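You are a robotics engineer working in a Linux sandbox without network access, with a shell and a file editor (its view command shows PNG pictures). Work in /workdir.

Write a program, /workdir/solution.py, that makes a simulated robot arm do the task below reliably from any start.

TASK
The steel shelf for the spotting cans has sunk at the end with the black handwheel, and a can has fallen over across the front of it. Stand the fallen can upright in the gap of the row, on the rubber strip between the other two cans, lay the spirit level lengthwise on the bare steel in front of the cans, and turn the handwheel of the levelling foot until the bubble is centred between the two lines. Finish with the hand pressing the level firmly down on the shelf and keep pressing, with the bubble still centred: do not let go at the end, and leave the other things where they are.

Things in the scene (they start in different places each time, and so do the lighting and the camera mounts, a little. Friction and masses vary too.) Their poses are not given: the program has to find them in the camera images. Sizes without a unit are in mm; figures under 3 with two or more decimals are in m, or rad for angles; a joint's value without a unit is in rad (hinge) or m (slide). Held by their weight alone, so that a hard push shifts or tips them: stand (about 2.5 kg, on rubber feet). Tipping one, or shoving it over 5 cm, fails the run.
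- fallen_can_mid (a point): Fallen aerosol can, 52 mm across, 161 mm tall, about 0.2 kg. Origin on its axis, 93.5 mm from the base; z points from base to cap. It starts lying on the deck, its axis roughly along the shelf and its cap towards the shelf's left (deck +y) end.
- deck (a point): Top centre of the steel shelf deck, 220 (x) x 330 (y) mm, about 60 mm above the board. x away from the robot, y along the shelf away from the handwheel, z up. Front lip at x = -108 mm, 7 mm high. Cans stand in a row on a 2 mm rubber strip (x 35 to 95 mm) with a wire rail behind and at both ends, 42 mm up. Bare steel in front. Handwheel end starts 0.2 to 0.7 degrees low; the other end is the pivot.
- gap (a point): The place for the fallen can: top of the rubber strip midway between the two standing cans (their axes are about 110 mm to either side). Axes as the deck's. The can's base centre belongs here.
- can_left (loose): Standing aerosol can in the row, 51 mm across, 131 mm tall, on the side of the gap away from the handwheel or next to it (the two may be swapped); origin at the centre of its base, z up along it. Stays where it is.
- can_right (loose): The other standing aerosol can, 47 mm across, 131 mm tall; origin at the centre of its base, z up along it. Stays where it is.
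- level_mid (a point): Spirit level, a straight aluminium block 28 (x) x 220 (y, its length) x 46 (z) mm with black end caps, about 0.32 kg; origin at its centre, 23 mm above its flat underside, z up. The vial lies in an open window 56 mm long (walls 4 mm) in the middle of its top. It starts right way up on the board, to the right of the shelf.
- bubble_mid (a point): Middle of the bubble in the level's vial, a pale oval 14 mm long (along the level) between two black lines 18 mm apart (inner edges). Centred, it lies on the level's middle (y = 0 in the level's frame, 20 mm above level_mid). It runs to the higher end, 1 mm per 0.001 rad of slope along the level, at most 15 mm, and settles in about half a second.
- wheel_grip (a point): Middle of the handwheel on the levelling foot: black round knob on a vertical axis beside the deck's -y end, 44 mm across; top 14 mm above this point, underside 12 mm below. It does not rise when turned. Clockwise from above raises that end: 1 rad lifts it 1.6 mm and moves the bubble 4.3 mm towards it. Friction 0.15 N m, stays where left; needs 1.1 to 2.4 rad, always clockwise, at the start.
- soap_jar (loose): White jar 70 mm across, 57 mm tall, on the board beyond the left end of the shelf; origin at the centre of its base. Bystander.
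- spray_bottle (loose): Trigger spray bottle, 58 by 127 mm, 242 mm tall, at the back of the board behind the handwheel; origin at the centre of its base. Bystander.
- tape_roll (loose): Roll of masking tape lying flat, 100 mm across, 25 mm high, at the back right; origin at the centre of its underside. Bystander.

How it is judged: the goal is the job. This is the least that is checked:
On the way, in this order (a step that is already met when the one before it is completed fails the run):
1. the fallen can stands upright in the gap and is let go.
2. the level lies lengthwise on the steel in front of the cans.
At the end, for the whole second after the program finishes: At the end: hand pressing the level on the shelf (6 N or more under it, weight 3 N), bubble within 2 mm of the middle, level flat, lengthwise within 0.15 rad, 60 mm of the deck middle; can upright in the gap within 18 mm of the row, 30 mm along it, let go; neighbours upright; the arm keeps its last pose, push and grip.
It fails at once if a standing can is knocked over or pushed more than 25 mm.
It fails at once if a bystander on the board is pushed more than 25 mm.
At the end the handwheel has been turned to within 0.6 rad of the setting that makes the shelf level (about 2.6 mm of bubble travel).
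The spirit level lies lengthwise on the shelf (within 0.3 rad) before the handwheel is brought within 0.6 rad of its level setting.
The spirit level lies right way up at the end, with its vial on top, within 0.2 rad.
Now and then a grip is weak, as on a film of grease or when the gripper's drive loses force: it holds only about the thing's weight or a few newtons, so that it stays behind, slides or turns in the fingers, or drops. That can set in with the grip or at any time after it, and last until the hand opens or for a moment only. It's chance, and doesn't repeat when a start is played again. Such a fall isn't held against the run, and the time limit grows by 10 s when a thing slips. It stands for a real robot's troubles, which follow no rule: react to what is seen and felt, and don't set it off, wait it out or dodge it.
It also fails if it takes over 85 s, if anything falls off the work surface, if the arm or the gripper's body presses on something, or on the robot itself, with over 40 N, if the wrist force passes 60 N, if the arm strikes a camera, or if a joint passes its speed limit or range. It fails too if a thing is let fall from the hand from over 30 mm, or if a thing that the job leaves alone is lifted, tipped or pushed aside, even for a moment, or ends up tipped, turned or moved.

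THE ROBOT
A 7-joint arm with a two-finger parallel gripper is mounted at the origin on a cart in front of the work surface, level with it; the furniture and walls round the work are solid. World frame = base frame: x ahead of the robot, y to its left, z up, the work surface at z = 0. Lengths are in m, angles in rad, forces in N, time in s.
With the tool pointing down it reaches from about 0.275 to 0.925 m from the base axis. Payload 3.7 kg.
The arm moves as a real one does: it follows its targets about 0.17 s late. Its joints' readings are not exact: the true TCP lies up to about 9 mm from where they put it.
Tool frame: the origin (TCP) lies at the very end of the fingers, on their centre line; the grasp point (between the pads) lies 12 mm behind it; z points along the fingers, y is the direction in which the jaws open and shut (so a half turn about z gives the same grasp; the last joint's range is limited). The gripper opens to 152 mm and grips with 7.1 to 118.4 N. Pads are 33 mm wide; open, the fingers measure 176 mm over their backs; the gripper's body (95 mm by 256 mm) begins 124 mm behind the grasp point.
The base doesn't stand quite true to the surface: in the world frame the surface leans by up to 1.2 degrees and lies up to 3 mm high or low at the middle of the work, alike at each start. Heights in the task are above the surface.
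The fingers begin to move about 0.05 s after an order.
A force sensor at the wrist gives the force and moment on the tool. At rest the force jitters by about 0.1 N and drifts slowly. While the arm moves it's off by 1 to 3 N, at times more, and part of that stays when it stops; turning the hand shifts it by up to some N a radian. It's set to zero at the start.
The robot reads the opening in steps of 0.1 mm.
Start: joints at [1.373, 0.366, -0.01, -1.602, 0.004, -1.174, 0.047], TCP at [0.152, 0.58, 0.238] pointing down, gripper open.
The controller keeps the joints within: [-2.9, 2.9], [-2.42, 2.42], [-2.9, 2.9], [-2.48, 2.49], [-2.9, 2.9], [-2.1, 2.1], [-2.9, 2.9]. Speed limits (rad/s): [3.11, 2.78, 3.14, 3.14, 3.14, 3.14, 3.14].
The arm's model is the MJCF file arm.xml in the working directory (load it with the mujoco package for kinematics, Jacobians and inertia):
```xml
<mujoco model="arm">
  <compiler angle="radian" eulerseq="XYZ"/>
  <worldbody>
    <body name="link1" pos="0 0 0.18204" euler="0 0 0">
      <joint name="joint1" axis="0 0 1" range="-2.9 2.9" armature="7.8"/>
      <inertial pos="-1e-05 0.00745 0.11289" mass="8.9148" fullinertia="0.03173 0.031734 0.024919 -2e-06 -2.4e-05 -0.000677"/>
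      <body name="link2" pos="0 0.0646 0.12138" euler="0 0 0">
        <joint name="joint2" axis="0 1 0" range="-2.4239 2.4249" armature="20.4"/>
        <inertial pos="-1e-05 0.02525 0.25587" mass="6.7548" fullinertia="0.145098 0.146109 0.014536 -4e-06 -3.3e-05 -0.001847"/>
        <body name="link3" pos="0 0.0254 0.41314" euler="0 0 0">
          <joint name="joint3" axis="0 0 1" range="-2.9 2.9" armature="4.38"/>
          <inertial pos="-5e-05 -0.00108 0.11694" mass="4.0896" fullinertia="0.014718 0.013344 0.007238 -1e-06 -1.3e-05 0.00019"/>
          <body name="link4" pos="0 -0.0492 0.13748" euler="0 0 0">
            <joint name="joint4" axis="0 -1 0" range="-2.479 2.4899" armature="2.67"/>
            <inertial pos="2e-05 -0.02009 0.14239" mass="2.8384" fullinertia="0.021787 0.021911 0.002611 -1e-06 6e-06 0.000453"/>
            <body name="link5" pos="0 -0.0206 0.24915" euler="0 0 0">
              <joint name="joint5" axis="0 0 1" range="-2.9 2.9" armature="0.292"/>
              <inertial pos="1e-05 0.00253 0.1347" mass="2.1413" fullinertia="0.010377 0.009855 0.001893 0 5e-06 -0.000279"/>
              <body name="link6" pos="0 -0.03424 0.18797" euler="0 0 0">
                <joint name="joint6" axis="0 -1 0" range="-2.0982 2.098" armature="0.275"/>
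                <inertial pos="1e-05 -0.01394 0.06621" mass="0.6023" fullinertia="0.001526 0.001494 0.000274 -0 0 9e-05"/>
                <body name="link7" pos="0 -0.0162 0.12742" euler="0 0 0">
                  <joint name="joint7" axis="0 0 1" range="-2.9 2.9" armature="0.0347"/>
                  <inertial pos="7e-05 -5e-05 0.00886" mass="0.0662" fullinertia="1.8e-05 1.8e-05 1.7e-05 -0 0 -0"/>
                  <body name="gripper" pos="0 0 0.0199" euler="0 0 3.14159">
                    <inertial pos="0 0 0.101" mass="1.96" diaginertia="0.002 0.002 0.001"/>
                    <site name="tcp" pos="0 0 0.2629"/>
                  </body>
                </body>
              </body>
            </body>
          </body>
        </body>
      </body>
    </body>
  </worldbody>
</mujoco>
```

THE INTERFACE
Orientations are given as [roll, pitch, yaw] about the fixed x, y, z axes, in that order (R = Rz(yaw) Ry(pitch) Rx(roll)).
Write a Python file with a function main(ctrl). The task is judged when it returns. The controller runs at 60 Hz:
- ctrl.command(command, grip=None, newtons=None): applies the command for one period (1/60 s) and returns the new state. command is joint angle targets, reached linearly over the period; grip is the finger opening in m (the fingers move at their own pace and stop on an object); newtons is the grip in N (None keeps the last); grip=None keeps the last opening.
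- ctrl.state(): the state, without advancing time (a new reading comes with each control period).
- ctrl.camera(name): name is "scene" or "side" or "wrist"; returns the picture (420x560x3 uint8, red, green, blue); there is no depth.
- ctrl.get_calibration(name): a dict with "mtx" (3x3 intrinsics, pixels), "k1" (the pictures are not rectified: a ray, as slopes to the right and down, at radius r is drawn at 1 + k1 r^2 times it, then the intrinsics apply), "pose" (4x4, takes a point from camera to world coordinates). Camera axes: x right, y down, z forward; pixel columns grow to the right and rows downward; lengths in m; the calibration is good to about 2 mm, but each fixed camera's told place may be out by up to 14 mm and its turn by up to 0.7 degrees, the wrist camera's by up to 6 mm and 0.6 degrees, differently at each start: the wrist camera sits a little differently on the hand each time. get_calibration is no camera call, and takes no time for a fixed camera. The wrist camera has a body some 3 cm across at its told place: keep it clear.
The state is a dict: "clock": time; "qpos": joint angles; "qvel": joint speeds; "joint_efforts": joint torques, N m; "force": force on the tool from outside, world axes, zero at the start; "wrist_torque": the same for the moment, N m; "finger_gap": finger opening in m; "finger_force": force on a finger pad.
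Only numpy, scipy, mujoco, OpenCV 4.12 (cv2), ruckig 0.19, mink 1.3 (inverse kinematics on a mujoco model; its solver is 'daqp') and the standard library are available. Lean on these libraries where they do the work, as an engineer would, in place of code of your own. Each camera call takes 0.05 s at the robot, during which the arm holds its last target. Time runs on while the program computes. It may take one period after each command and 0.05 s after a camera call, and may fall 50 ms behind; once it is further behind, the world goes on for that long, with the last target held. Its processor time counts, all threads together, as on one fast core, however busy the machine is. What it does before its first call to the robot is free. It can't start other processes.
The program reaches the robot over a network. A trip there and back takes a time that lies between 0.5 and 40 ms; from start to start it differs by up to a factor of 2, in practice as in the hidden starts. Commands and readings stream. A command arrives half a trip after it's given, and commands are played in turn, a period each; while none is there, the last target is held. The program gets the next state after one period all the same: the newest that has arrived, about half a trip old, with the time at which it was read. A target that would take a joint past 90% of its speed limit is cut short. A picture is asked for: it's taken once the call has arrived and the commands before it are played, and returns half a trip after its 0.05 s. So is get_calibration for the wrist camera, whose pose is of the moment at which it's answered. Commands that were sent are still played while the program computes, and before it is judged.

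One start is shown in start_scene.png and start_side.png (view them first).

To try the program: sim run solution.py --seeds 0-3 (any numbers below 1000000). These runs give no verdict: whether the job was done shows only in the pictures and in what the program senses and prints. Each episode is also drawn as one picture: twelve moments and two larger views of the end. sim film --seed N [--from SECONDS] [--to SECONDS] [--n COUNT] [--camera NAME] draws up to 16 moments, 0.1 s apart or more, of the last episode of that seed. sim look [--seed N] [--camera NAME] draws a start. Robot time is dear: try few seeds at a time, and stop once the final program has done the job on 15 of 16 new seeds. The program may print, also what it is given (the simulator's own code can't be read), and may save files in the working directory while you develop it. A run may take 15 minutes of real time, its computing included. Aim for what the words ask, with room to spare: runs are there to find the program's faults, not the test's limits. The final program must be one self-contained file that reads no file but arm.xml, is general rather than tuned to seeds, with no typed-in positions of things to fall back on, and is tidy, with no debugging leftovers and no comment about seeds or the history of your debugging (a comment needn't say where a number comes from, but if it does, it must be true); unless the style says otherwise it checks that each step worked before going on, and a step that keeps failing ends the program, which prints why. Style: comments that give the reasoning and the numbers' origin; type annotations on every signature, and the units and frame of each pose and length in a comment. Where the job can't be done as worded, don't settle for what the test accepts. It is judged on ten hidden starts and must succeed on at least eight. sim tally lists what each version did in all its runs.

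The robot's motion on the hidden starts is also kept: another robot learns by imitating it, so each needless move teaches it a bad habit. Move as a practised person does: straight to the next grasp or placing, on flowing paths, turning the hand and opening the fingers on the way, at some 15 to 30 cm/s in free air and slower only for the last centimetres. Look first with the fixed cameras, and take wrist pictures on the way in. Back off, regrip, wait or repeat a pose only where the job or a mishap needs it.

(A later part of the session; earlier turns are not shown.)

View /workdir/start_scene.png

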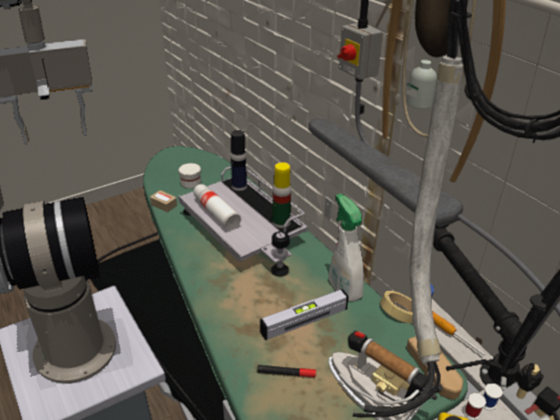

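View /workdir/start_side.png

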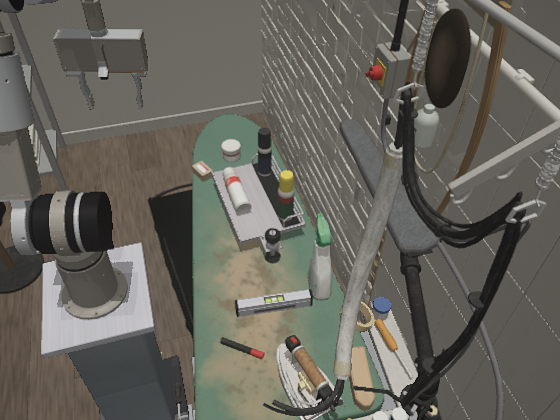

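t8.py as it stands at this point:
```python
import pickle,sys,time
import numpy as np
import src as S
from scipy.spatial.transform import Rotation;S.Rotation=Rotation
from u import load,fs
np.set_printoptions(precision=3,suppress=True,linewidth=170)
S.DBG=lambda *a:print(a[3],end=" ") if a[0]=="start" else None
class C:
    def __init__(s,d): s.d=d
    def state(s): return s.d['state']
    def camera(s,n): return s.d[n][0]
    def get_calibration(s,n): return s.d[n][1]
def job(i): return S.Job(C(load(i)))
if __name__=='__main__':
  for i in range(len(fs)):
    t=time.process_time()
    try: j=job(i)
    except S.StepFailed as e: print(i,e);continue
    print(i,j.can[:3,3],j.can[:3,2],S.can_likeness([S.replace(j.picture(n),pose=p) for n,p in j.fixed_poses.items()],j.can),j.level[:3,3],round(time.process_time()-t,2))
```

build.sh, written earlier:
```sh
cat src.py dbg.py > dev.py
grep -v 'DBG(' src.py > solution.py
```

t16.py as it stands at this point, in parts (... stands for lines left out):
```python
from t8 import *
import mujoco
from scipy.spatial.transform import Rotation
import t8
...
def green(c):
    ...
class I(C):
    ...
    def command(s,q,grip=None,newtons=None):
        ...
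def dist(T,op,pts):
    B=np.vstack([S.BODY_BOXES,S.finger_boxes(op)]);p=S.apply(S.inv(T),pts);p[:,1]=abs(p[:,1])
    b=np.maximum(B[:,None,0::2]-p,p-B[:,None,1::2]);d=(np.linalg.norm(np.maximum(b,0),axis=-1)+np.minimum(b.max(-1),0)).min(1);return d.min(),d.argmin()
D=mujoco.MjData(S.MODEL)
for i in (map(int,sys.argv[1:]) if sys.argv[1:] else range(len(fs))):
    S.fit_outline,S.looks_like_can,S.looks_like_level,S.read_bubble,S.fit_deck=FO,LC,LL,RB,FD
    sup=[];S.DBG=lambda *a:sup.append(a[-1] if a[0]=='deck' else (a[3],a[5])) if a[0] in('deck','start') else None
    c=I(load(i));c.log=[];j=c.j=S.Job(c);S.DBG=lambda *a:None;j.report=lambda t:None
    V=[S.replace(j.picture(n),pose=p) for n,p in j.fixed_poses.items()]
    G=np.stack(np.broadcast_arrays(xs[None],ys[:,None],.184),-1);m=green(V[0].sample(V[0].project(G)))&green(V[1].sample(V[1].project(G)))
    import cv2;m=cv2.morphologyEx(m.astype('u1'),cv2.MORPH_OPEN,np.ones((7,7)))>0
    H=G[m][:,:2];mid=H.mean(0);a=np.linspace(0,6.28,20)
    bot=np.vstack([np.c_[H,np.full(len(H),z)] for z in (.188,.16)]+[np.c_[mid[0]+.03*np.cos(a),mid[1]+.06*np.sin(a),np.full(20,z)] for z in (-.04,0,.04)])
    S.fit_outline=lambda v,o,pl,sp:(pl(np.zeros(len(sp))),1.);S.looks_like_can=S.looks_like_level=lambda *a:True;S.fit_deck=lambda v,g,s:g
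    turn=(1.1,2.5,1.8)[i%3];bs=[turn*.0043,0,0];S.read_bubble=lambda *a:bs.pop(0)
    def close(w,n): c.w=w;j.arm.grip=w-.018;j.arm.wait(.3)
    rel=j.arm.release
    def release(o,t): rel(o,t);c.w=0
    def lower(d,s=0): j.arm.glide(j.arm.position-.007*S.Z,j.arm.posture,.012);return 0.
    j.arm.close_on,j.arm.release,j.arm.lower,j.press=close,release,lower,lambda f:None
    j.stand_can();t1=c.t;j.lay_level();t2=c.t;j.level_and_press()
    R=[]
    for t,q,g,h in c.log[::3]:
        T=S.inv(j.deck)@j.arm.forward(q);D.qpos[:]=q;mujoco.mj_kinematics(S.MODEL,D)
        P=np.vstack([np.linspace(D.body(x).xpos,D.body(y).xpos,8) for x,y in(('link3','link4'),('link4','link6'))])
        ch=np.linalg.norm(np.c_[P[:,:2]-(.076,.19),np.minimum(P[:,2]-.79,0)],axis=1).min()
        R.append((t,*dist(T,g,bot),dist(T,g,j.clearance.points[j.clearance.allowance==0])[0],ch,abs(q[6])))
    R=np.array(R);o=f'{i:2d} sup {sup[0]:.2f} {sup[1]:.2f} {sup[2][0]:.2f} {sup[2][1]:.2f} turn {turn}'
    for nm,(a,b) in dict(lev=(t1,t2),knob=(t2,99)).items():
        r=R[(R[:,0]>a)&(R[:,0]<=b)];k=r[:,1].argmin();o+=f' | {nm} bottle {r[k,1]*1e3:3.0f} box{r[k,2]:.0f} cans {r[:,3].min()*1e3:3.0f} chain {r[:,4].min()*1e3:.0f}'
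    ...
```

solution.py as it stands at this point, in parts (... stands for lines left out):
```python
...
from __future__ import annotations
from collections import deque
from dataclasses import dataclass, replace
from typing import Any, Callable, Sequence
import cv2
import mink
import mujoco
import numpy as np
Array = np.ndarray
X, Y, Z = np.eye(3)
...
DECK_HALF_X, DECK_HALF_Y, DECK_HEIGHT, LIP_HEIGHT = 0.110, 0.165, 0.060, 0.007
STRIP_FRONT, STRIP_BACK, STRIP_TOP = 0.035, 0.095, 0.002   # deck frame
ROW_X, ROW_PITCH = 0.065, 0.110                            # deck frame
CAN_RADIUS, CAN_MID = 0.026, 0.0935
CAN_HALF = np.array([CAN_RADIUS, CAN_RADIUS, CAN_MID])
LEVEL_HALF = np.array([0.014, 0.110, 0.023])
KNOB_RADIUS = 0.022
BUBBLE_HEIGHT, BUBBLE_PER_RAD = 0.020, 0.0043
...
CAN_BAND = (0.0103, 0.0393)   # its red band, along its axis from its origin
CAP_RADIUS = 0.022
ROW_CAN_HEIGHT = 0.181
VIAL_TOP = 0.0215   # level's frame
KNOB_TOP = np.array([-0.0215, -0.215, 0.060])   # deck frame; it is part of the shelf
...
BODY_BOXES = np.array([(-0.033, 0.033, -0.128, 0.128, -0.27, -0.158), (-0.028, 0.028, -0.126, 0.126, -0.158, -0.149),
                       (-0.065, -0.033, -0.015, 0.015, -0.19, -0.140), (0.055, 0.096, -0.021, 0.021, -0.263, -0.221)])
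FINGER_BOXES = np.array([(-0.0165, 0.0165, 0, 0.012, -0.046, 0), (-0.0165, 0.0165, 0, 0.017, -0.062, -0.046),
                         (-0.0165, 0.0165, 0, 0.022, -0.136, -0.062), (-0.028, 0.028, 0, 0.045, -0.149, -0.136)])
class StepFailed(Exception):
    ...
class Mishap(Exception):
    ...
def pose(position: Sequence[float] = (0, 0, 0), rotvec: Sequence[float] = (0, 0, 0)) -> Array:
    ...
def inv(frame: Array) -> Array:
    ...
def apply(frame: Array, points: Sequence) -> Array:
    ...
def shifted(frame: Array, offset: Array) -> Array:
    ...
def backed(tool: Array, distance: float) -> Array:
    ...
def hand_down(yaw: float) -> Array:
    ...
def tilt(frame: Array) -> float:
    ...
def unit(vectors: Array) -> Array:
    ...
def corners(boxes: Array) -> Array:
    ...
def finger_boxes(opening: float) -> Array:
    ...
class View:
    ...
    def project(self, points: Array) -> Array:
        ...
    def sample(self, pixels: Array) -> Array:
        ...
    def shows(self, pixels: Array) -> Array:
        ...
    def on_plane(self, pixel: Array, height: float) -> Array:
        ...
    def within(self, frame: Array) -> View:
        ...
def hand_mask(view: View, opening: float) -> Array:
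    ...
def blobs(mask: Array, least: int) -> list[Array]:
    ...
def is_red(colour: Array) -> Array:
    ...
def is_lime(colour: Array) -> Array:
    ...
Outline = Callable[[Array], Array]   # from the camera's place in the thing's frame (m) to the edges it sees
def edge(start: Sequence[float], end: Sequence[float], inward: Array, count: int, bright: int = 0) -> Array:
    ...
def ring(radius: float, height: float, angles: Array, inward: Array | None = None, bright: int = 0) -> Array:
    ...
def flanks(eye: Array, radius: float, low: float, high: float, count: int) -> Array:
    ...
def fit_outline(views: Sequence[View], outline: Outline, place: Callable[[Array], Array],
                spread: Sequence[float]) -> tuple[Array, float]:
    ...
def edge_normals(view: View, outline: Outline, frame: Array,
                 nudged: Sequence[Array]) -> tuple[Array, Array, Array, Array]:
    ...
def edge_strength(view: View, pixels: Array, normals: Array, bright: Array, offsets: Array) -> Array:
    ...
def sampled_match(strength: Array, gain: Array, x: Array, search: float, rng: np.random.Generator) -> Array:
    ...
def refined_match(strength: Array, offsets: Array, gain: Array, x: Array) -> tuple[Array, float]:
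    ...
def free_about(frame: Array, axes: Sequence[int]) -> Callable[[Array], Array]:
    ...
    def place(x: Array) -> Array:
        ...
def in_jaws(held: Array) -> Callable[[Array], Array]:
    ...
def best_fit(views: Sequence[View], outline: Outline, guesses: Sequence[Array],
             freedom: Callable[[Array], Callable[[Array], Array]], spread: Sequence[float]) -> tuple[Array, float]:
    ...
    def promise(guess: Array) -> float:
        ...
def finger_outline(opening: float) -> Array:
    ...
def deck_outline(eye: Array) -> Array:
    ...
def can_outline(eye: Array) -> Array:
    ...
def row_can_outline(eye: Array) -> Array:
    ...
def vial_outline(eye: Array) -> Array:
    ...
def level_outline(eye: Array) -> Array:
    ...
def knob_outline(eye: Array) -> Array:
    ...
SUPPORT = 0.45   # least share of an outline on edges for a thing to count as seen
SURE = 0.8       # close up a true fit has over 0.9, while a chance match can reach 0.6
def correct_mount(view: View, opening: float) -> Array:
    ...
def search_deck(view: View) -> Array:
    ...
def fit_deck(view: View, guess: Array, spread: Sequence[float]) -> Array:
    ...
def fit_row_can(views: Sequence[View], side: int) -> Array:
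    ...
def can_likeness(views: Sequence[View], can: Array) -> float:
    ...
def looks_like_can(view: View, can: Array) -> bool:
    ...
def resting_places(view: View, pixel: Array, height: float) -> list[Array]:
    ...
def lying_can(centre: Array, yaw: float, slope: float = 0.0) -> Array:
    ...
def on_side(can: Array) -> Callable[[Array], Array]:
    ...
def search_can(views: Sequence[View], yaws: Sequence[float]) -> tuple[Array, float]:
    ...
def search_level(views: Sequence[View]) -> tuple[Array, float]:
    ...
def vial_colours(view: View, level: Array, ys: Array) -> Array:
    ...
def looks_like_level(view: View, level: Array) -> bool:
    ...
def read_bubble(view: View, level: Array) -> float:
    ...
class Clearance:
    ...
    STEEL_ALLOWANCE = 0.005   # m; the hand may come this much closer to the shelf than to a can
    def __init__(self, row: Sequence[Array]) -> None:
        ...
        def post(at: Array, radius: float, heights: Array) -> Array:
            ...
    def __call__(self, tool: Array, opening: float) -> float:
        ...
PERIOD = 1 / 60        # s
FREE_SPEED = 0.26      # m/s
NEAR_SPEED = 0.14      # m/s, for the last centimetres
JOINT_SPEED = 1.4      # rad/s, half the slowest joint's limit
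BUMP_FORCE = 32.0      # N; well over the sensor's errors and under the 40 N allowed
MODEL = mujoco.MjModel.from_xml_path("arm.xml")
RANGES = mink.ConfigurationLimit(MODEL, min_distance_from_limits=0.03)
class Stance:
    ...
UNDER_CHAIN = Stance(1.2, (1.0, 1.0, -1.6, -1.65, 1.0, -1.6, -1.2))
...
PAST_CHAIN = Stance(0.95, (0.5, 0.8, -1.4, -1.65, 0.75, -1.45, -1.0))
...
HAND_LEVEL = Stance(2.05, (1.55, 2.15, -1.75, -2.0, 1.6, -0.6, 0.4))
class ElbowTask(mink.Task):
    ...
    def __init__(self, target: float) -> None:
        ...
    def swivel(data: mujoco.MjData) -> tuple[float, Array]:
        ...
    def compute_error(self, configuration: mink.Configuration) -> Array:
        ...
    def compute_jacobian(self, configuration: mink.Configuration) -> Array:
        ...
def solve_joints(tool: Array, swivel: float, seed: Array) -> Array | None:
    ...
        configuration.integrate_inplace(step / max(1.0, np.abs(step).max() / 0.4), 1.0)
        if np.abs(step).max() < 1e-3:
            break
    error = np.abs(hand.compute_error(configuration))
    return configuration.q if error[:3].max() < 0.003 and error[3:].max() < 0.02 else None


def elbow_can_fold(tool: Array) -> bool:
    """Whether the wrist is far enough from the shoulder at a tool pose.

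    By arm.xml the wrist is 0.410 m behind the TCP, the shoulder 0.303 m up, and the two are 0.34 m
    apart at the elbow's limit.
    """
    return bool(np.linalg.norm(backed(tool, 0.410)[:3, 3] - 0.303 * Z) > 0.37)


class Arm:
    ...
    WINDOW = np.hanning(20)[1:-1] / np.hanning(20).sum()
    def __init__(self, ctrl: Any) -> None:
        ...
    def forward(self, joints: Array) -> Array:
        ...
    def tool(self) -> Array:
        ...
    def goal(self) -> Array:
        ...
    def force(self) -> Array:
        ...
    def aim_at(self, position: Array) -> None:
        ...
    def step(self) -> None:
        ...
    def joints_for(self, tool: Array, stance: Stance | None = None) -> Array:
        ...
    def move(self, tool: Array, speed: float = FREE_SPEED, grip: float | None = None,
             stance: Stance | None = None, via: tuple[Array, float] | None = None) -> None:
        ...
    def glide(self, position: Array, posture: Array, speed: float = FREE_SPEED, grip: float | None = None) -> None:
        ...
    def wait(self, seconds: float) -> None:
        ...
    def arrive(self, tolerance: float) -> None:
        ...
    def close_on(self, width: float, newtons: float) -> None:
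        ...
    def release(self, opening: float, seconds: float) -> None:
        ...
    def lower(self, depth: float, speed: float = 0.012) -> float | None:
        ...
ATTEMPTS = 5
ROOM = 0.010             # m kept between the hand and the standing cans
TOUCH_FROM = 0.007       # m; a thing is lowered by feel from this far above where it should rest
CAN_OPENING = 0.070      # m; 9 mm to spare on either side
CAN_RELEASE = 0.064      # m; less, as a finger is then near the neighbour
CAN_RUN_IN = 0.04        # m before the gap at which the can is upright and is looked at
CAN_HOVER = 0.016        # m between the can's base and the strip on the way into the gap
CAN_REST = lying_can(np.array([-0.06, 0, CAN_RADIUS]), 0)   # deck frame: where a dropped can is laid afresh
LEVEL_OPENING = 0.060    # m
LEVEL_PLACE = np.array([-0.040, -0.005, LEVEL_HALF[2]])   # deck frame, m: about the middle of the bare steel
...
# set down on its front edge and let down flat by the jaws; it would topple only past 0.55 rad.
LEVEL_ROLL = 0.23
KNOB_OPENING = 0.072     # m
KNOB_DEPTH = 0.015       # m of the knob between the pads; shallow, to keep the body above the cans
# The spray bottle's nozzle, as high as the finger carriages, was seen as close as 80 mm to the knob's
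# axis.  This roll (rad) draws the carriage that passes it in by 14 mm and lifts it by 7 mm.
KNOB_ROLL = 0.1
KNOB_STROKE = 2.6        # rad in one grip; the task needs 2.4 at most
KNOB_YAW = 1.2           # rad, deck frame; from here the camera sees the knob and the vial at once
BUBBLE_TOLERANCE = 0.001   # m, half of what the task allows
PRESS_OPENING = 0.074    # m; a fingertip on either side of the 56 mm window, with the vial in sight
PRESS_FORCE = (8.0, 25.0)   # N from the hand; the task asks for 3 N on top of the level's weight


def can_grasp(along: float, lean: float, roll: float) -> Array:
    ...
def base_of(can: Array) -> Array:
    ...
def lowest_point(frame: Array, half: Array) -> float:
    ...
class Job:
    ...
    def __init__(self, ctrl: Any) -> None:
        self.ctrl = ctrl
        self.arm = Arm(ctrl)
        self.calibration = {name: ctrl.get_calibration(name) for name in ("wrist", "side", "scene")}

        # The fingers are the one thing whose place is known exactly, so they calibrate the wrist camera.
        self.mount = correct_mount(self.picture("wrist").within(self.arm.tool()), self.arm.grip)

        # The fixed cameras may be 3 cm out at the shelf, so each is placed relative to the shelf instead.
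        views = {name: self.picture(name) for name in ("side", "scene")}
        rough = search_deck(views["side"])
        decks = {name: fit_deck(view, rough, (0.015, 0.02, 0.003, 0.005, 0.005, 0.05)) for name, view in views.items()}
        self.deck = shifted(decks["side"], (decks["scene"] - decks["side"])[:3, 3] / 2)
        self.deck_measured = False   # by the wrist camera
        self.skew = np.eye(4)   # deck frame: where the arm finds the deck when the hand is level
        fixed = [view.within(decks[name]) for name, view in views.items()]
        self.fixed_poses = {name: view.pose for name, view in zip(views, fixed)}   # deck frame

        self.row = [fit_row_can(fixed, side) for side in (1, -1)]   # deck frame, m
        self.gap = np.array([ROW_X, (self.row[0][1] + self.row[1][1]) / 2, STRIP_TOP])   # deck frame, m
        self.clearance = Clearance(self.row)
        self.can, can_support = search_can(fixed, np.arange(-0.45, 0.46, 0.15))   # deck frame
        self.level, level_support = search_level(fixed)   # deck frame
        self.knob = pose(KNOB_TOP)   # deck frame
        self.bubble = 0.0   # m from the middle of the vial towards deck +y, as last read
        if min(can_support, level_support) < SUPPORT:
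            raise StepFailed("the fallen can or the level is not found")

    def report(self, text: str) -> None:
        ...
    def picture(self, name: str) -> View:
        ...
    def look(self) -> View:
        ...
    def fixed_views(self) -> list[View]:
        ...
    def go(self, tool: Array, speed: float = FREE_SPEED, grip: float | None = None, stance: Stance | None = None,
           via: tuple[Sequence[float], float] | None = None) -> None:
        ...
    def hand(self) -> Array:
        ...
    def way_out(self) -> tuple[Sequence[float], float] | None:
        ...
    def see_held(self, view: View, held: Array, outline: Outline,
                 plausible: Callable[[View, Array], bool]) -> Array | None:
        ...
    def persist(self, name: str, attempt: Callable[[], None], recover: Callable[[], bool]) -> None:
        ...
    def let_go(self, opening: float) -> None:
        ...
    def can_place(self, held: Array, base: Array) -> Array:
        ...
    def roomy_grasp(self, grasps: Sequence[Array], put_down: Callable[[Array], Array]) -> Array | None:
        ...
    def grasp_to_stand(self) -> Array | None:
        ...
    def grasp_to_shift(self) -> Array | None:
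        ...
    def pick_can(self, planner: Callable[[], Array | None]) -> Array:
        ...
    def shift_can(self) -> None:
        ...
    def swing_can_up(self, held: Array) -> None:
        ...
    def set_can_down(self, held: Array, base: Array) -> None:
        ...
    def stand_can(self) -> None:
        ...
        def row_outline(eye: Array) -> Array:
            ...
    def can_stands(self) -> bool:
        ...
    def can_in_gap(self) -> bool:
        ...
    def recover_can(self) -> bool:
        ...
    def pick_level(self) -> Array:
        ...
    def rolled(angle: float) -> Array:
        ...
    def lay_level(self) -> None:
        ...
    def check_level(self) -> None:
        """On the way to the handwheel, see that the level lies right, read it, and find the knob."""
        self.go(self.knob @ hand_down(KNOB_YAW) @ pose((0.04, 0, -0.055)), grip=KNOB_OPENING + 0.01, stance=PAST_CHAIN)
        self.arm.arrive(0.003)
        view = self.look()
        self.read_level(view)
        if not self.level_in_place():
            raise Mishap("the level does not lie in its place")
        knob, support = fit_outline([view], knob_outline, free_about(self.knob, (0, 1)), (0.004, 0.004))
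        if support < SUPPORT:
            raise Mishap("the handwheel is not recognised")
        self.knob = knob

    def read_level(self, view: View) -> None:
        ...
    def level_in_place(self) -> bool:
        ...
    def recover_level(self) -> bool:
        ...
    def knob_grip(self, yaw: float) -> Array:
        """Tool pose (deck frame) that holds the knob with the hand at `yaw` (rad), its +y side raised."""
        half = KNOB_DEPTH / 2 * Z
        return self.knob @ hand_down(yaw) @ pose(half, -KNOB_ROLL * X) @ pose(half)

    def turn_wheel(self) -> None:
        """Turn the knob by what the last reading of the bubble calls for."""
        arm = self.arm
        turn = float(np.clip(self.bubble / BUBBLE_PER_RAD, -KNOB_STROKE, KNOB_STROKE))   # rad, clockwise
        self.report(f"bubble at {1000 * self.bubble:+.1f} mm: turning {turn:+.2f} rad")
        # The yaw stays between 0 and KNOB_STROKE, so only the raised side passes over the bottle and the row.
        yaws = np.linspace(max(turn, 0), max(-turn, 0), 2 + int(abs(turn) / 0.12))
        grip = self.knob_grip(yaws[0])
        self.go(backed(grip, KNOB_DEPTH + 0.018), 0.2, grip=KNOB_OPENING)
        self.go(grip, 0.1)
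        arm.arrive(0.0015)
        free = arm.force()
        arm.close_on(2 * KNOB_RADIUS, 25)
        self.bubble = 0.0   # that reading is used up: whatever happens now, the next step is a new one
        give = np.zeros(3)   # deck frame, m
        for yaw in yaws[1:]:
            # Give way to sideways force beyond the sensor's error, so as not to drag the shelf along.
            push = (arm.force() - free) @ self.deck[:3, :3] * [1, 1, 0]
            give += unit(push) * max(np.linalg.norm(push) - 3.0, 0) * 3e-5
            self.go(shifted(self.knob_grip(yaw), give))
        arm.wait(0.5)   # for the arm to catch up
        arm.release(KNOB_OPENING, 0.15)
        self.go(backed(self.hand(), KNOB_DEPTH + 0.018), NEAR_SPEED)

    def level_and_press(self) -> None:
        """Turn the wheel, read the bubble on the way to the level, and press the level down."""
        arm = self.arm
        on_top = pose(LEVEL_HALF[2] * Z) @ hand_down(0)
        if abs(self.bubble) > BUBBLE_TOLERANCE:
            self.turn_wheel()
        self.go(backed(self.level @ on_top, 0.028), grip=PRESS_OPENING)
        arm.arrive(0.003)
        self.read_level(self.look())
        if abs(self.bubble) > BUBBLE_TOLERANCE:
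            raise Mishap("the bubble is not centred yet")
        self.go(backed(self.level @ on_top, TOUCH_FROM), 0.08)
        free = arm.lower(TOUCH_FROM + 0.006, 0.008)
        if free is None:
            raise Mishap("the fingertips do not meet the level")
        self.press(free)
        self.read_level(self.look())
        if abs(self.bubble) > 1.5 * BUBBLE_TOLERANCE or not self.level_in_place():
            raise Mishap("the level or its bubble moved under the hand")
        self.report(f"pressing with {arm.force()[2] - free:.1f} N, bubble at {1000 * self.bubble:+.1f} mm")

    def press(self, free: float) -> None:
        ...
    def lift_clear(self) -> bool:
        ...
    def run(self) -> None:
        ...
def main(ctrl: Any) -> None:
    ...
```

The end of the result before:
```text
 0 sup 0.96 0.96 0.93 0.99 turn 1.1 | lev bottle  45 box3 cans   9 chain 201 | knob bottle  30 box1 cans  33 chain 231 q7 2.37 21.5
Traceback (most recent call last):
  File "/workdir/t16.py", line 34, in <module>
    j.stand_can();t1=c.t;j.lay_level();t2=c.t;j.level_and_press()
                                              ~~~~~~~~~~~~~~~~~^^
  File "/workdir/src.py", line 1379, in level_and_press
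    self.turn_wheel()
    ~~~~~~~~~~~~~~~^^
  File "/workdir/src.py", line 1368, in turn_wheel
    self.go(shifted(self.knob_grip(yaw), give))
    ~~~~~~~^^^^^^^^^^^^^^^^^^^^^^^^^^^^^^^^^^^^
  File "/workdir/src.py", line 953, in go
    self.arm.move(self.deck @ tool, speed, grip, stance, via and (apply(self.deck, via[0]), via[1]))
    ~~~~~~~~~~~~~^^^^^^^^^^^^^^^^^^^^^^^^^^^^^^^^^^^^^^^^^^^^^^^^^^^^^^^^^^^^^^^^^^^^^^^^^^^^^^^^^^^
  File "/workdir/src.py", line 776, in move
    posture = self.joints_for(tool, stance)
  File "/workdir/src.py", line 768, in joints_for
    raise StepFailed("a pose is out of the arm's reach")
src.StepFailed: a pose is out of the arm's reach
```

```bash
cd /workdir && cat > t17.py <<'E'
from t8 import *
import mujoco
S.DBG=lambda *a:None
D=mujoco.MjData(S.MODEL)
def ch(q):
    D.qpos[:]=q;mujoco.mj_kinematics(S.MODEL,D)
    P=np.vstack([np.linspace(D.body(x).xpos,D.body(y).xpos,8) for x,y in(('link3','link4'),('link4','link6'))])
    return np.linalg.norm(np.c_[P[:,:2]-(.076,.19),np.minimum(P[:,2]-.79,0)],axis=1).min()
for i in (1,15):
  j=job(i)
  for sw in (.95,.75,.55):
    q=np.array(S.PAST_CHAIN.joints)
    for yaw in (0,.6,1.2,1.8,2.2,2.6):
        r=S.solve_joints(j.deck@j.knob_grip(yaw),sw,q)
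        if r is None: print(i,sw,yaw,None);continue
        q=r;print(i,sw,yaw,q,round(ch(q),3))
E
python t17.py
```

```text
1 0.95 0 [ 0.739  0.959 -1.183 -1.671  0.879 -1.126 -0.789] 0.273
1 0.95 0.6 [ 0.747  0.947 -1.207 -1.716  0.946 -1.092 -1.455] 0.266
1 0.95 1.2 [ 0.722  0.94  -1.223 -1.74   1.017 -1.107 -2.137] 0.264
1 0.95 1.8 [ 0.673  0.94  -1.224 -1.732  1.059 -1.162 -2.795] 0.269
1 0.95 2.2 [ 0.508  0.645 -0.772 -1.761  0.644 -0.93  -2.87 ] 0.158
1 0.95 2.6 None
1 0.75 0 [ 0.694  0.813 -0.987 -1.697  0.676 -1.005 -0.631] 0.207
1 0.75 0.6 [ 0.706  0.799 -1.014 -1.741  0.746 -0.961 -1.299] 0.198
1 0.75 1.2 [ 0.683  0.79  -1.032 -1.762  0.826 -0.965 -1.99 ] 0.196
1 0.75 1.8 [ 0.633  0.791 -1.033 -1.752  0.878 -1.016 -2.661] 0.202
1 0.75 2.2 [ 0.492  0.633 -0.752 -1.768  0.633 -0.92  -2.87 ] 0.155
1 0.75 2.6 None
1 0.55 0 [ 0.602  0.671 -0.754 -1.738  0.441 -0.91  -0.438] 0.155
1 0.55 0.6 [ 0.615  0.653 -0.783 -1.78   0.505 -0.854 -1.102] 0.144
1 0.55 1.2 [ 0.593  0.643 -0.802 -1.799  0.593 -0.846 -1.802] 0.141
1 0.55 1.8 [ 0.543  0.644 -0.802 -1.788  0.66  -0.889 -2.488] 0.15
1 0.55 2.2 [ 0.476  0.62  -0.731 -1.775  0.622 -0.911 -2.87 ] 0.153
1 0.55 2.6 [ 0.04   0.416 -0.083 -1.876  0.162 -0.82  -2.87 ] 0.165
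15 0.95 0 [ 0.593  0.955 -1.188 -1.683  0.877 -1.115 -0.807] 0.285
15 0.95 0.6 [ 0.601  0.944 -1.212 -1.728  0.945 -1.083 -1.474] 0.278
15 0.95 1.2 [ 0.575  0.937 -1.228 -1.75   1.016 -1.099 -2.157] 0.277
15 0.95 1.8 [ 0.525  0.937 -1.229 -1.742  1.057 -1.155 -2.815] 0.284
15 0.95 2.2 None
15 0.95 2.6 None
15 0.75 0 [ 0.55   0.809 -0.993 -1.709  0.673 -0.995 -0.646] 0.223
15 0.75 0.6 [ 0.561  0.795 -1.02  -1.752  0.744 -0.952 -1.316] 0.214
15 0.75 1.2 [ 0.536  0.786 -1.038 -1.772  0.824 -0.958 -2.009] 0.213
15 0.75 1.8 [ 0.486  0.787 -1.039 -1.762  0.876 -1.009 -2.679] 0.221
15 0.75 2.2 [ 0.336  0.618 -0.738 -1.78   0.611 -0.906 -2.87 ] 0.176
15 0.75 2.6 None
15 0.55 0 [ 0.458  0.666 -0.761 -1.75   0.436 -0.9   -0.451] 0.176
15 0.55 0.6 [ 0.471  0.648 -0.79  -1.791  0.502 -0.845 -1.116] 0.165
15 0.55 1.2 [ 0.448  0.638 -0.809 -1.809  0.59  -0.838 -1.818] 0.164
15 0.55 1.8 [ 0.396  0.64  -0.809 -1.797  0.656 -0.883 -2.504] 0.173
15 0.55 2.2 [ 0.319  0.605 -0.718 -1.787  0.6   -0.897 -2.87 ] 0.175
15 0.55 2.6 [-0.124  0.405 -0.067 -1.89   0.144 -0.814 -2.87 ] 0.187
```

```bash
cd /workdir && cat > ed11.py <<'E'
exec(open('ed1.py').read().split("rep('''")[0])
between("        # The yaw stays between 0 and","        self.go(grip, 0.1)",'''        # From KNOB_LEAST_YAW up, only the raised side of the hand passes over the bottle and the row.
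        yaws = KNOB_LEAST_YAW + np.linspace(max(turn, 0), max(-turn, 0), 2 + int(abs(turn) / 0.12))
        grip = self.knob_grip(yaws[0])
        self.go(backed(grip, KNOB_DEPTH + 0.018), 0.2, grip=KNOB_OPENING, stance=wound_up(self.deck @ grip))
''')
rep("KNOB_STROKE = 2.6        # rad in one grip; the task needs 2.4 at most\n","KNOB_LEAST_YAW = -0.15   # rad, deck frame; below this the lowered side nears the standing can\nKNOB_STROKE = 2.4        # rad in one grip, the most that the task needs\n")
rep('''def elbow_can_fold(''','''def wound_up(tool: Array) -> Stance:
    """PAST_CHAIN, with the elbow raised as far as the last joint's range needs for a tool pose at the handwheel.

    By arm.xml the arm's centre line stays 0.13 m or more from the chain there, whatever the swivel.
    """
    for swivel in np.arange(PAST_CHAIN.swivel, 0.1, -0.1):
        joints = solve_joints(tool, swivel, np.array(PAST_CHAIN.joints))
        if joints is not None and joints[6] > -2.82:
            return Stance(swivel, tuple(joints))
    raise StepFailed("the handwheel is out of the arm's reach")


def elbow_can_fold(''')
rep("self.go(backed(self.level @ on_top, 0.028), grip=PRESS_OPENING)","self.go(backed(self.level @ on_top, 0.028), grip=PRESS_OPENING, stance=PAST_CHAIN)")
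open('src.py','w').write(s)
E
python ed11.py; sh build.sh; sed -i 's/turn=(1.1,2.5,1.8)\[i%3\]/turn=(1.1,2.5,2.5,2.0)[i%4]/; s/print(o,/print(o,"dq",np.abs(np.diff([l[1] for l in c.log],axis=0)).max().round(3)*60,/' t16.py; python t16.py
```

```text
 0 sup 0.96 0.96 0.93 0.99 turn 1.1 | lev bottle  45 box3 cans   9 chain 201 | knob bottle  35 box1 cans  17 chain 231 dq 1.98 q7 2.37 21.5
 1 sup 0.96 0.94 0.96 1.00 turn 2.5 | lev bottle  83 box1 cans   6 chain 213 | knob bottle  29 box1 cans  17 chain 119 dq 2.2199999999999998 q7 2.76 23.6
 2 sup 0.96 0.98 0.96 1.00 turn 2.5 | lev bottle  62 box6 cans   6 chain 202 | knob bottle  21 box1 cans  17 chain 123 dq 1.5599999999999998 q7 2.7 23.9
 3 sup 0.96 0.98 0.93 1.00 turn 2.0 | lev bottle  42 box3 cans   5 chain 197 | knob bottle  52 box1 cans  14 chain 227 dq 1.98 q7 2.76 23.0
 4 sup 0.94 0.96 0.95 0.99 turn 1.1 | lev bottle  69 box3 cans   6 chain 207 | knob bottle  34 box1 cans  12 chain 232 dq 2.2199999999999998 q7 2.35 22.1
 5 sup 0.96 0.97 0.90 1.00 turn 2.5 | lev bottle  59 box1 cans   8 chain 202 | knob bottle  16 box1 cans  17 chain 119 dq 1.74 q7 2.75 23.7
 6 sup 0.92 0.97 0.93 1.00 turn 2.5 | lev bottle  73 box6 cans   7 chain 206 | knob bottle  26 box1 cans  18 chain 117 dq 2.2199999999999998 q7 2.8 23.5
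 7 sup 0.97 0.90 0.95 1.00 turn 2.0 | lev bottle  63 box3 cans   5 chain 198 | knob bottle  55 box1 cans  12 chain 225 dq 1.92 q7 2.71 23.1
 8 sup 0.96 0.97 0.93 1.00 turn 1.1 | lev bottle  87 box3 cans   5 chain 208 | knob bottle  51 box1 cans  13 chain 236 dq 1.98 q7 2.48 22.0
 9 sup 0.95 0.93 0.88 1.00 turn 2.5 | lev bottle  44 box6 cans   5 chain 214 | knob bottle  15 box1 cans  14 chain 139 dq 1.98 q7 2.71 23.5
10 sup 0.95 0.95 0.97 1.00 turn 2.5 | lev bottle  70 box6 cans   9 chain 212 | knob bottle  26 box1 cans  15 chain 123 dq 2.2199999999999998 q7 2.75 23.2
11 sup 0.92 0.97 0.90 0.96 turn 2.0 | lev bottle  62 box3 cans  11 chain 190 | knob bottle  71 box1 cans  19 chain 218 dq 1.74 q7 2.77 23.2
12 sup 0.97 0.97 0.96 1.00 turn 1.1 | lev bottle  80 box3 cans  11 chain 196 | knob bottle  78 box1 cans  17 chain 219 dq 1.92 q7 2.32 21.5
13 sup 0.95 0.97 0.95 1.00 turn 2.5 | lev bottle  76 box3 cans  13 chain 208 | knob bottle  47 box1 cans  18 chain 118 dq 2.2199999999999998 q7 2.8 23.2
14 sup 0.97 0.97 0.91 1.00 turn 2.5 | lev bottle  37 box6 cans  10 chain 217 | knob bottle  15 box1 cans  19 chain 135 dq 1.92 q7 2.78 23.3
15 sup 0.97 0.98 0.95 1.00 turn 2.0 | lev bottle  24 box6 cans   4 chain 218 | knob bottle  14 box1 cans  15 chain 231 dq 1.8599999999999999 q7 2.8 22.7
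16 sup 0.96 0.97 0.97 0.84 turn 1.1 | lev bottle  58 box3 cans   8 chain 205 | knob bottle  28 box1 cans  13 chain 235 dq 1.74 q7 2.56 21.8
17 sup 0.93 0.99 0.95 1.00 turn 2.5 | lev bottle  66 box1 cans  14 chain 221 | knob bottle  17 box1 cans  18 chain 142 dq 2.2199999999999998 q7 2.81 23.2
18 sup 0.95 0.94 0.96 1.00 turn 2.5 | lev bottle  82 box1 cans   4 chain 206 | knob bottle  39 box1 cans  14 chain 116 dq 2.2199999999999998 q7 2.8 23.1
19 sup 0.95 0.94 0.93 1.00 turn 2.0 | lev bottle  77 box1 cans  10 chain 214 | knob bottle  30 box1 cans  16 chain 243 dq 2.2199999999999998 q7 2.75 23.3
20 sup 0.97 0.97 0.93 1.00 turn 1.1 | lev bottle  73 box3 cans  11 chain 204 | knob bottle  61 box1 cans  19 chain 229 dq 2.1 q7 2.33 21.7
21 sup 0.97 0.99 0.97 1.00 turn 2.5 | lev bottle  44 box3 cans   9 chain 214 | knob bottle  17 box1 cans  16 chain 129 dq 2.1599999999999997 q7 2.8 23.1
22 sup 0.82 0.83 0.98 1.00 turn 2.5 | lev bottle  54 box6 cans   7 chain 210 | knob bottle  18 box1 cans  16 chain 121 dq 2.2199999999999998 q7 2.75 23.6
23 sup 0.97 0.99 0.89 1.00 turn 2.0 | lev bottle  71 box6 cans  11 chain 203 | knob bottle  20 box1 cans  16 chain 213 dq 1.7999999999999998 q7 2.82 23.0
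24 sup 0.98 0.97 0.95 1.00 turn 1.1 | lev bottle  61 box3 cans   7 chain 221 | knob bottle  18 box1 cans  16 chain 248 dq 2.2199999999999998 q7 2.4 21.8
25 sup 0.97 0.98 0.91 1.00 turn 2.5 | lev bottle  57 box3 cans   6 chain 195 | knob bottle  58 box1 cans  16 chain 96 dq 2.04 q7 2.78 23.2
26 sup 0.91 0.97 0.93 0.88 turn 2.5 | lev bottle  39 box3 cans   5 chain 205 | knob bottle  17 box1 cans  12 chain 117 dq 1.74 q7 2.81 22.9
27 sup 0.97 0.92 0.92 1.00 turn 2.0 | lev bottle  62 box3 cans  11 chain 207 | knob bottle  22 box1 cans  19 chain 235 dq 2.1599999999999997 q7 2.79 22.8
28 sup 0.97 0.97 0.92 1.00 turn 1.1 | lev bottle  58 box6 cans   5 chain 216 | knob bottle  16 box1 cans  13 chain 238 dq 1.98 q7 2.63 21.9
29 sup 0.93 0.98 0.90 1.00 turn 2.5 | lev bottle  85 box1 cans   4 chain 205 | knob bottle  30 box1 cans  15 chain 111 dq 2.1 q7 2.8 23.3
30 sup 0.92 0.97 0.98 1.00 turn 2.5 | lev bottle  49 box3 cans   7 chain 208 | knob bottle  34 box1 cans  15 chain 105 dq 2.1599999999999997 q7 2.72 23.2
31 sup 0.96 0.97 0.97 0.89 turn 2.0 | lev bottle  82 box6 cans   9 chain 205 | knob bottle  23 box1 cans  15 chain 161 dq 1.74 q7 2.76 23.3
```

```bash
cd /workdir && cat > ed12.py <<'E'
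exec(open('ed1.py').read().split("rep('''")[0])
between("def wound_up(","def elbow_can_fold(","")
rep('''        grip = self.knob_grip(yaws[0])
        self.go(backed(grip, KNOB_DEPTH + 0.018), 0.2, grip=KNOB_OPENING, stance=wound_up(self.deck @ grip))
''','''        wound = solve_joints(self.deck @ self.knob_grip(yaws[0]), arm.stance.swivel, arm.posture)
        if wound is None or wound[6] < -2.84:
            # The last joint cannot wind up that far; half a turn on, the grasp is the same and in range.
            self.flip = pose(rotvec=np.pi * Z)
        grip = self.knob_grip(yaws[0])
        self.go(backed(grip, KNOB_DEPTH + 0.018), 0.2, grip=KNOB_OPENING)
''')
rep('''with the hand at `yaw` (rad), its +y side raised."""''','''with the hand at `yaw` (rad), the bottle's side raised."""''')
rep("pose(half, -KNOB_ROLL * X) @ pose(half)","pose(half, -KNOB_ROLL * X) @ pose(half) @ self.flip")
rep('''        on_top = pose(LEVEL_HALF[2] * Z) @ hand_down(0)
        if abs(self.bubble) > BUBBLE_TOLERANCE:
            self.turn_wheel()
''','''        if abs(self.bubble) > BUBBLE_TOLERANCE:
            self.turn_wheel()
        on_top = pose(LEVEL_HALF[2] * Z) @ hand_down(0) @ self.flip
''')
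rep("grip=PRESS_OPENING, stance=PAST_CHAIN)","grip=PRESS_OPENING)")
rep('''        self.bubble = 0.0   # m from the middle''','''        self.flip = np.eye(4)   # tool frame: none, or half a turn about the fingers, at the wheel and the press
        self.bubble = 0.0   # m from the middle''')
open('src.py','w').write(s)
E
python ed12.py; sh build.sh
python - <<'E'
s=open('/workdir/t16.py').read()
s=s.replace("abs(q[6])))","abs(q[6]),*T[:3,3],dist(T,g,j.clearance.points[j.clearance.allowance==0])[1]))").replace("""chain {r[:,4].min()*1e3:.0f}'""","""chain {r[:,4].min()*1e3:.0f}'+(f' at {r[r[:,3].argmin()][0]-a:.1f}/{b-a:.1f} {r[r[:,3].argmin()][6:]}' if nm=='lev' else f' flip {j.flip[0,0]:.0f}')""").replace("'\"dq\"'","").replace('.round(3)*60','.__mul__(60).round(1)').replace("sup {sup[0]:.2f} {sup[1]:.2f} {sup[2][0]:.2f} {sup[2][1]:.2f} ","")
open('/workdir/t16.py','w').write(s)
E
python t16.py 1 3 7 8 9 14 15 18 25 26 29
```

```text
 1 turn 2.5 | lev bottle  83 box1 cans   6 chain 213 at 9.5/9.9 [-0.019 -0.135  0.103  4.   ] | knob bottle  29 box1 cans  17 chain 241 flip -1 dq 2.2 q7 2.66 24.3
 3 turn 2.0 | lev bottle  42 box3 cans   5 chain 197 at 9.1/9.4 [-0.022 -0.127  0.101  4.   ] | knob bottle  52 box1 cans  14 chain 227 flip 1 dq 2.0 q7 2.76 23.0
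 7 turn 2.0 | lev bottle  63 box3 cans   5 chain 198 at 9.1/9.4 [-0.023 -0.123  0.099  4.   ] | knob bottle  55 box1 cans  12 chain 225 flip 1 dq 1.9 q7 2.71 23.1
 8 turn 1.1 | lev bottle  87 box3 cans   5 chain 208 at 9.5/9.8 [-0.021 -0.131  0.102  4.   ] | knob bottle  51 box1 cans  13 chain 236 flip 1 dq 2.0 q7 2.48 22.0
 9 turn 2.5 | lev bottle  44 box6 cans   5 chain 214 at 9.0/9.4 [-0.022 -0.127  0.101  4.   ] | knob bottle  15 box1 cans  14 chain 238 flip -1 dq 2.0 q7 2.6 24.1
14 turn 2.5 | lev bottle  37 box6 cans  10 chain 217 at 9.1/9.5 [-0.022 -0.127  0.101  4.   ] | knob bottle  15 box1 cans  19 chain 242 flip -1 dq 1.9 q7 2.65 24.0
15 turn 2.0 | lev bottle  24 box6 cans   4 chain 218 at 8.9/9.2 [-0.021 -0.131  0.102  4.   ] | knob bottle  14 box1 cans  15 chain 242 flip -1 dq 1.8 q7 2.64 23.7
18 turn 2.5 | lev bottle  82 box1 cans   4 chain 206 at 9.3/9.7 [-0.023 -0.123  0.099  4.   ] | knob bottle  39 box1 cans  14 chain 231 flip -1 dq 2.2 q7 2.87 23.7
25 turn 2.5 | lev bottle  57 box3 cans   6 chain 195 at 9.4/9.8 [-0.024 -0.119  0.098  4.   ] | knob bottle  58 box1 cans  16 chain 219 flip -1 dq 2.0 q7 2.87 23.8
26 turn 2.5 | lev bottle  39 box3 cans   5 chain 205 at 8.9/9.2 [-0.022 -0.127  0.101  4.   ] | knob bottle  17 box1 cans  12 chain 234 flip -1 dq 1.7 q7 2.63 23.6
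29 turn 2.5 | lev bottle  85 box1 cans   4 chain 205 at 9.4/9.7 [-0.019 -0.135  0.103  4.   ] | knob bottle  30 box1 cans  15 chain 234 flip -1 dq 2.1 q7 2.77 24.0
```

```bash
cd /workdir && cat > ed13.py <<'E'
exec(open('ed1.py').read().split("rep('''")[0])
rep('''            # The last joint cannot wind up that far; half a turn on, the grasp is the same and in range.
            self.flip = pose(rotvec=np.pi * Z)
''','''            # The last joint cannot wind up that far.  Half a turn on, the grasp is the same and in
            # range; the extra 0.5 rad shortens the way there.
            self.flip, yaws = pose(rotvec=np.pi * Z), yaws + 0.5
''')
rep('''        self.go(self.knob @ hand_down(KNOB_YAW) @ pose((0.04, 0, -0.055)), grip=KNOB_OPENING + 0.01, stance=PAST_CHAIN)
''','''        above = self.knob @ hand_down(KNOB_YAW) @ pose((0.04, 0, -0.055))
        past_row = (LEVEL_PLACE[0], -0.14, above[2, 3])   # straight there, a finger would graze the last can
        self.go(above, grip=KNOB_OPENING + 0.01, stance=PAST_CHAIN, via=(past_row, 0.75))
''')
open('src.py','w').write(s)
E
python ed13.py; sh build.sh; python t16.py 1 3 8 9 14 15 18 20 25 26 29 30; sim run dev.py --seeds 101,106 | grep -v -e ' deck \[' -e plan
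```

```text
 1 turn 2.5 | lev bottle  83 box1 cans  24 chain 212 at 9.6/9.9 [-0.034 -0.144  0.114  4.   ] | knob bottle  29 box1 cans  22 chain 239 flip -1 dq 2.2 q7 2.66 24.0
 3 turn 2.0 | lev bottle  42 box3 cans  25 chain 196 at 9.1/9.5 [-0.038 -0.137  0.113  4.   ] | knob bottle  52 box1 cans  14 chain 227 flip 1 dq 2.0 q7 2.76 23.1
 8 turn 1.1 | lev bottle  87 box3 cans  25 chain 208 at 9.5/9.9 [-0.036 -0.141  0.113  4.   ] | knob bottle  51 box1 cans  13 chain 236 flip 1 dq 2.0 q7 2.48 22.0
 9 turn 2.5 | lev bottle  44 box6 cans  25 chain 213 at 9.0/9.4 [-0.038 -0.137  0.113  4.   ] | knob bottle  15 box1 cans  22 chain 237 flip -1 dq 2.0 q7 2.6 23.8
14 turn 2.5 | lev bottle  37 box6 cans  30 chain 214 at 9.2/9.5 [-0.032 -0.147  0.114  4.   ] | knob bottle  15 box1 cans  23 chain 240 flip -1 dq 1.9 q7 2.65 23.7
15 turn 2.0 | lev bottle  24 box6 cans  22 chain 216 at 9.0/9.3 [-0.03  -0.151  0.115  4.   ] | knob bottle  14 box1 cans  22 chain 241 flip -1 dq 1.8 q7 2.64 23.4
18 turn 2.5 | lev bottle  82 box1 cans  23 chain 205 at 9.4/9.8 [-0.034 -0.144  0.114  4.   ] | knob bottle  39 box1 cans  22 chain 231 flip -1 dq 2.2 q7 2.87 23.4
20 turn 1.1 | lev bottle  73 box3 cans  31 chain 203 at 9.5/9.9 [-0.036 -0.141  0.113  4.   ] | knob bottle  61 box1 cans  19 chain 229 flip 1 dq 2.1 q7 2.33 21.7
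25 turn 2.5 | lev bottle  57 box3 cans  25 chain 192 at 9.5/9.8 [-0.036 -0.141  0.113  4.   ] | knob bottle  58 box1 cans  22 chain 219 flip -1 dq 2.0 q7 2.87 23.5
26 turn 2.5 | lev bottle  39 box3 cans  26 chain 205 at 8.9/9.3 [-0.038 -0.137  0.113  4.   ] | knob bottle  17 box1 cans  22 chain 232 flip -1 dq 1.7 q7 2.63 23.3
29 turn 2.5 | lev bottle  85 box1 cans  22 chain 205 at 9.5/9.8 [-0.034 -0.144  0.114  4.   ] | knob bottle  30 box1 cans  22 chain 234 flip -1 dq 2.1 q7 2.77 23.7
30 turn 2.5 | lev bottle  49 box3 cans  28 chain 208 at 9.5/9.8 [-0.034 -0.144  0.114  4.   ] | knob bottle  34 box1 cans  23 chain 235 flip -1 dq 2.1 q7 2.72 23.6
seed 101: ran (40.05 s, 0.28 s of it while the program computed)
  peaks (forces smoothed over 0.04 s; joint_speed as a share of its limit): {'wrist_N': 46.18, 'joint_speed': 0.57}
  printed:
      0.4  . start [array([0.0638, 0.111 , 0.002 ]), array([ 0.0657, -0.1123,  0.002 ])] [-0.0673 -0.0225  0.026 ] 0.9167 [-0.098 -0.366 -0.037] 1.0
      3.2  . deck world [0.5733 0.1632 0.0659] [ 0.0155 -0.0133  0.0369]
      3.2  . can [-0.0645 -0.0199  0.026 ] 0.9583 1.0
      4.6  . closed 0.0514 49.9579 [-0.2845 -0.0694 -0.6531]
      6.6  . row [-0.0092  0.003  -0.0014] 0.9028
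      6.6  . held [ 0.0008  0.     -0.0012] 0.0015 0.9388 True
      8.0  . touch after 0.0114 0.1633
      8.0  . held [-0.0001  0.      0.    ] 0.0014 0.92 True
      8.4  . stood [ 0.0656 -0.0032  0.0939] 0.0052 0.973 1.0
      8.8 s  standing the can: done
      8.8 s  can +1 mm across and -3 mm along the row from the middle of the gap
     11.2  . level [-0.0985 -0.3803 -0.029 ] 0.9318 0.0
     12.5  . closed 0.0278 59.7804 [ 1.715  -0.9303  3.0211]
     15.0  . held [-0.     -0.0063 -0.0045] 0.0001 0.9697 True
     16.1  . touch after 0.0108 0.0942
     19.4  . knob [-0.0219 -0.2204  0.06  ] 1.0
     19.4 s  laying the level: done
     19.4 s  level 48 mm from the deck's middle, 0.00 rad from lengthwise
     19.4 s  bubble at +9.1 mm: turning +2.12 rad
     21.6  . closed 0.0432 24.8532 [-1.5424 -4.5583  4.3743]
     21.7  .    turning [-2.5171 -1.6968  6.0279] [-0.6623  0.7426  0.1553] 24.8612 0.0432
     21.8  .    turning [-2.5832 -1.8012  6.0699] [-0.5802  0.7242  0.1725] 24.8543 0.0432
     21.9  .    turning [-2.3966  0.1425  8.9192] [0.3726 0.4194 0.2997] 24.9637 0.0432
     21.9 s  levelling and pressing: the hand ran into something
     25.0 s  levelling and pressing: the bubble is not centred yet
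     25.2 s  bubble at +8.3 mm: turning +1.92 rad
     27.8  . closed 0.0431 24.9023 [-0.9139 -1.3697  4.9259]
     27.9  .    turning [-1.895   1.4832  5.9732] [0.3243 0.5943 0.2051] 24.8997 0.0431
     28.0  .    turning [-1.8676  1.4267  5.9657] [0.2596 0.6048 0.3309] 24.8991 0.0431
     28.1  .    turning [-3.8887  4.6321  8.2203] [1.7473 0.6864 0.4721] 24.9713 0.0431
     28.2  .    turning [-6.8717  8.2514 22.7436] [2.1717 2.0884 0.5963] 25.4446 0.0431
     28.3 s  levelling and pressing: the hand ran into something
     30.8 s  levelling and pressing: the bubble is not centred yet
     31.0 s  bubble at +7.0 mm: turning +1.63 rad
     33.5  . closed 0.0431 24.8927 [-0.3501 -0.2235  3.3873]
     33.6  .    turning [-1.2582  2.2548  3.6277] [0.5199 0.4705 0.1382] 24.8905 0.0431
     33.7  .    turning [-1.3572  2.1942  3.6582] [0.425  0.4788 0.3442] 24.8938 0.0431
     33.8  .    turning [-3.706   5.41    4.7766] [1.5038 1.269  0.4596] 24.9533 0.0431
     33.9  .    turning [-9.177   7.0077 12.1111] [2.3177 2.053  0.5612] 25.1591 0.0431
     34.0  .    turning [-6.0784 10.8793 15.9792] [2.8977 1.2598 0.6019] 25.1419 0.0431
     34.1  .    turning [-2.7003 12.2446 20.8973] [ 3.3032 -0.1411  0.6422] 25.1677 0.0431
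     34.2  .    turning [ 4.0014 14.0798 25.8758] [ 3.8335 -2.2018  0.696 ] 25.2464 0.0431
     34.3  .    turning [ 4.915  12.7215 18.3832] [ 3.2328 -2.1353  0.6734] 24.9964 0.0431
     34.4  .    turning [ 5.6472 11.7545 16.5831] [ 3.0016 -2.2699  0.6683] 24.9413 0.0431
     34.5  .    turning [ 5.9169 12.2414 17.01  ] [ 2.9315 -2.2576  0.6562] 24.9232 0.0431
     34.6  .    turning [ 2.4509 14.763  20.1201] [ 4.0156 -1.1192  0.6591] 25.1145 0.0431
     34.6  .    turning [-0.7622 17.6773 24.5409] [ 4.4271 -0.4901  0.5888] 25.2811 0.0431
     34.7  .    turning [-1.719  17.1496 22.4442] [ 4.0695 -0.3712  0.5094] 25.2392 0.0431
     34.8  .    turning [-1.3587 13.7885 20.7529] [ 3.1746 -0.2854  0.4459] 25.1935 0.0431
     38.2  . touch after 0.0076 0.1113
     38.4  .    press 14.4361
     38.6  .    press 14.418
     38.7 s  pressing with 14.5 N, bubble at +0.1 mm
     38.7 s  levelling and pressing: done
    logs/1799226479.03.pkl
seed 106: ran (31.05 s, 0.24 s of it while the program computed)
  peaks (forces smoothed over 0.04 s; joint_speed as a share of its limit): {'wrist_N': 30.48, 'joint_speed': 0.53}
  printed:
      0.4  . start [array([0.0601, 0.1064, 0.002 ]), array([ 0.0596, -0.1173,  0.002 ])] [-0.0437 -0.0135  0.026 ] 0.9635 [-0.0653 -0.337  -0.037 ] 1.0
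      3.2  . deck world [0.5751 0.1305 0.0657] [ 0.011  -0.0139 -0.0039]
      3.2  . can [-0.0448 -0.0135  0.026 ] 0.9479 1.0
      4.6  . closed 0.0514 49.9996 [-0.0919  0.7659  1.1479]
      6.5  . row [-0.003   0.0035 -0.0032] 0.7971
      6.5  . held [ 0.0001  0.     -0.0017] 0.0115 0.98 True
      7.9  . touch after 0.0112 0.1639
      8.0  . held [-0.0002  0.      0.0001] 0.0054 0.96 True
      8.3  . stood [ 0.0677 -0.01    0.0956] 0.0141 0.9722 1.0
      8.7 s  standing the can: done
      8.7 s  can +3 mm across and -5 mm along the row from the middle of the gap
     10.8  . level [-0.067  -0.3481 -0.0358] 1.0 0.0
     12.1  . closed 0.0278 59.7758 [ 0.5485 -0.05    4.1223]
     14.6  . held [-0.     -0.0014 -0.0003] 0.0019 0.9538 True
     15.7  . touch after 0.011 0.0893
     19.0  . knob [-0.0214 -0.22    0.06  ] 1.0
     19.0 s  laying the level: done
     19.0 s  level 48 mm from the deck's middle, 0.01 rad from lengthwise
     19.0 s  bubble at +5.5 mm: turning +1.28 rad
     20.3  . closed 0.0431 24.8782 [-0.2524  1.4955  1.6506]
     20.4  .    turning [-0.0184  1.3023  2.5351] [0.4265 0.155  0.0232] 24.8756 0.0431
     20.5  .    turning [-0.0376  1.2764  2.6143] [0.3906 0.1872 0.2371] 24.8735 0.0431
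     20.6  .    turning [-3.4801  1.7527  9.7388] [0.4834 1.2239 0.2155] 25.1624 0.0431
     20.7  .    turning [-0.7565  7.8765 20.51  ] [ 2.5062 -0.5978  0.458 ] 25.3811 0.0431
     20.8 s  levelling and pressing: the hand ran into something
     22.8 s  levelling and pressing: the bubble is not centred yet
     22.9 s  bubble at +4.0 mm: turning +0.93 rad
     25.0  . closed 0.0431 24.8843 [0.7931 0.5089 0.7686]
     25.1  .    turning [0.3537 0.7381 1.9226] [0.2895 0.1162 0.0378] 24.9067 0.0431
     25.2  .    turning [0.3992 0.6774 2.1033] [0.2544 0.1203 0.2062] 24.9068 0.0431
     25.3  .    turning [-0.3118 -0.8259  4.7424] [-0.3761  0.2812  0.1917] 25.0277 0.0431
     25.4  .    turning [ 6.2272  4.7681 18.0247] [ 1.4636 -2.103   0.4433] 25.3171 0.0431
     25.5  .    turning [ 4.4118 12.1013 18.6104] [ 3.714  -0.8325  0.4941] 25.4125 0.0431
     25.6  .    turning [ 2.8031 15.1784 24.6953] [ 3.9887 -0.7241  0.4901] 25.5181 0.0431
     25.7  .    turning [ 2.0891 13.9506 23.5398] [ 3.6208 -0.634   0.4158] 25.5056 0.0431
     25.8  .    turning [ 2.3113 11.9903 21.3661] [ 2.8385 -0.5055  0.3552] 25.4741 0.0431
     29.2  . touch after 0.0072 0.1111
     29.4  .    press 15.4801
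     29.6  .    press 15.4093
     29.7 s  pressing with 15.5 N, bubble at -0.1 mm
     29.7 s  levelling and pressing: done
    logs/1799226466.51.pkl
seed 101 drawn, picture: /workdir/pics/film_75_101.png
seed 106 drawn, picture: /workdir/pics/film_75_106.png
2 run
```

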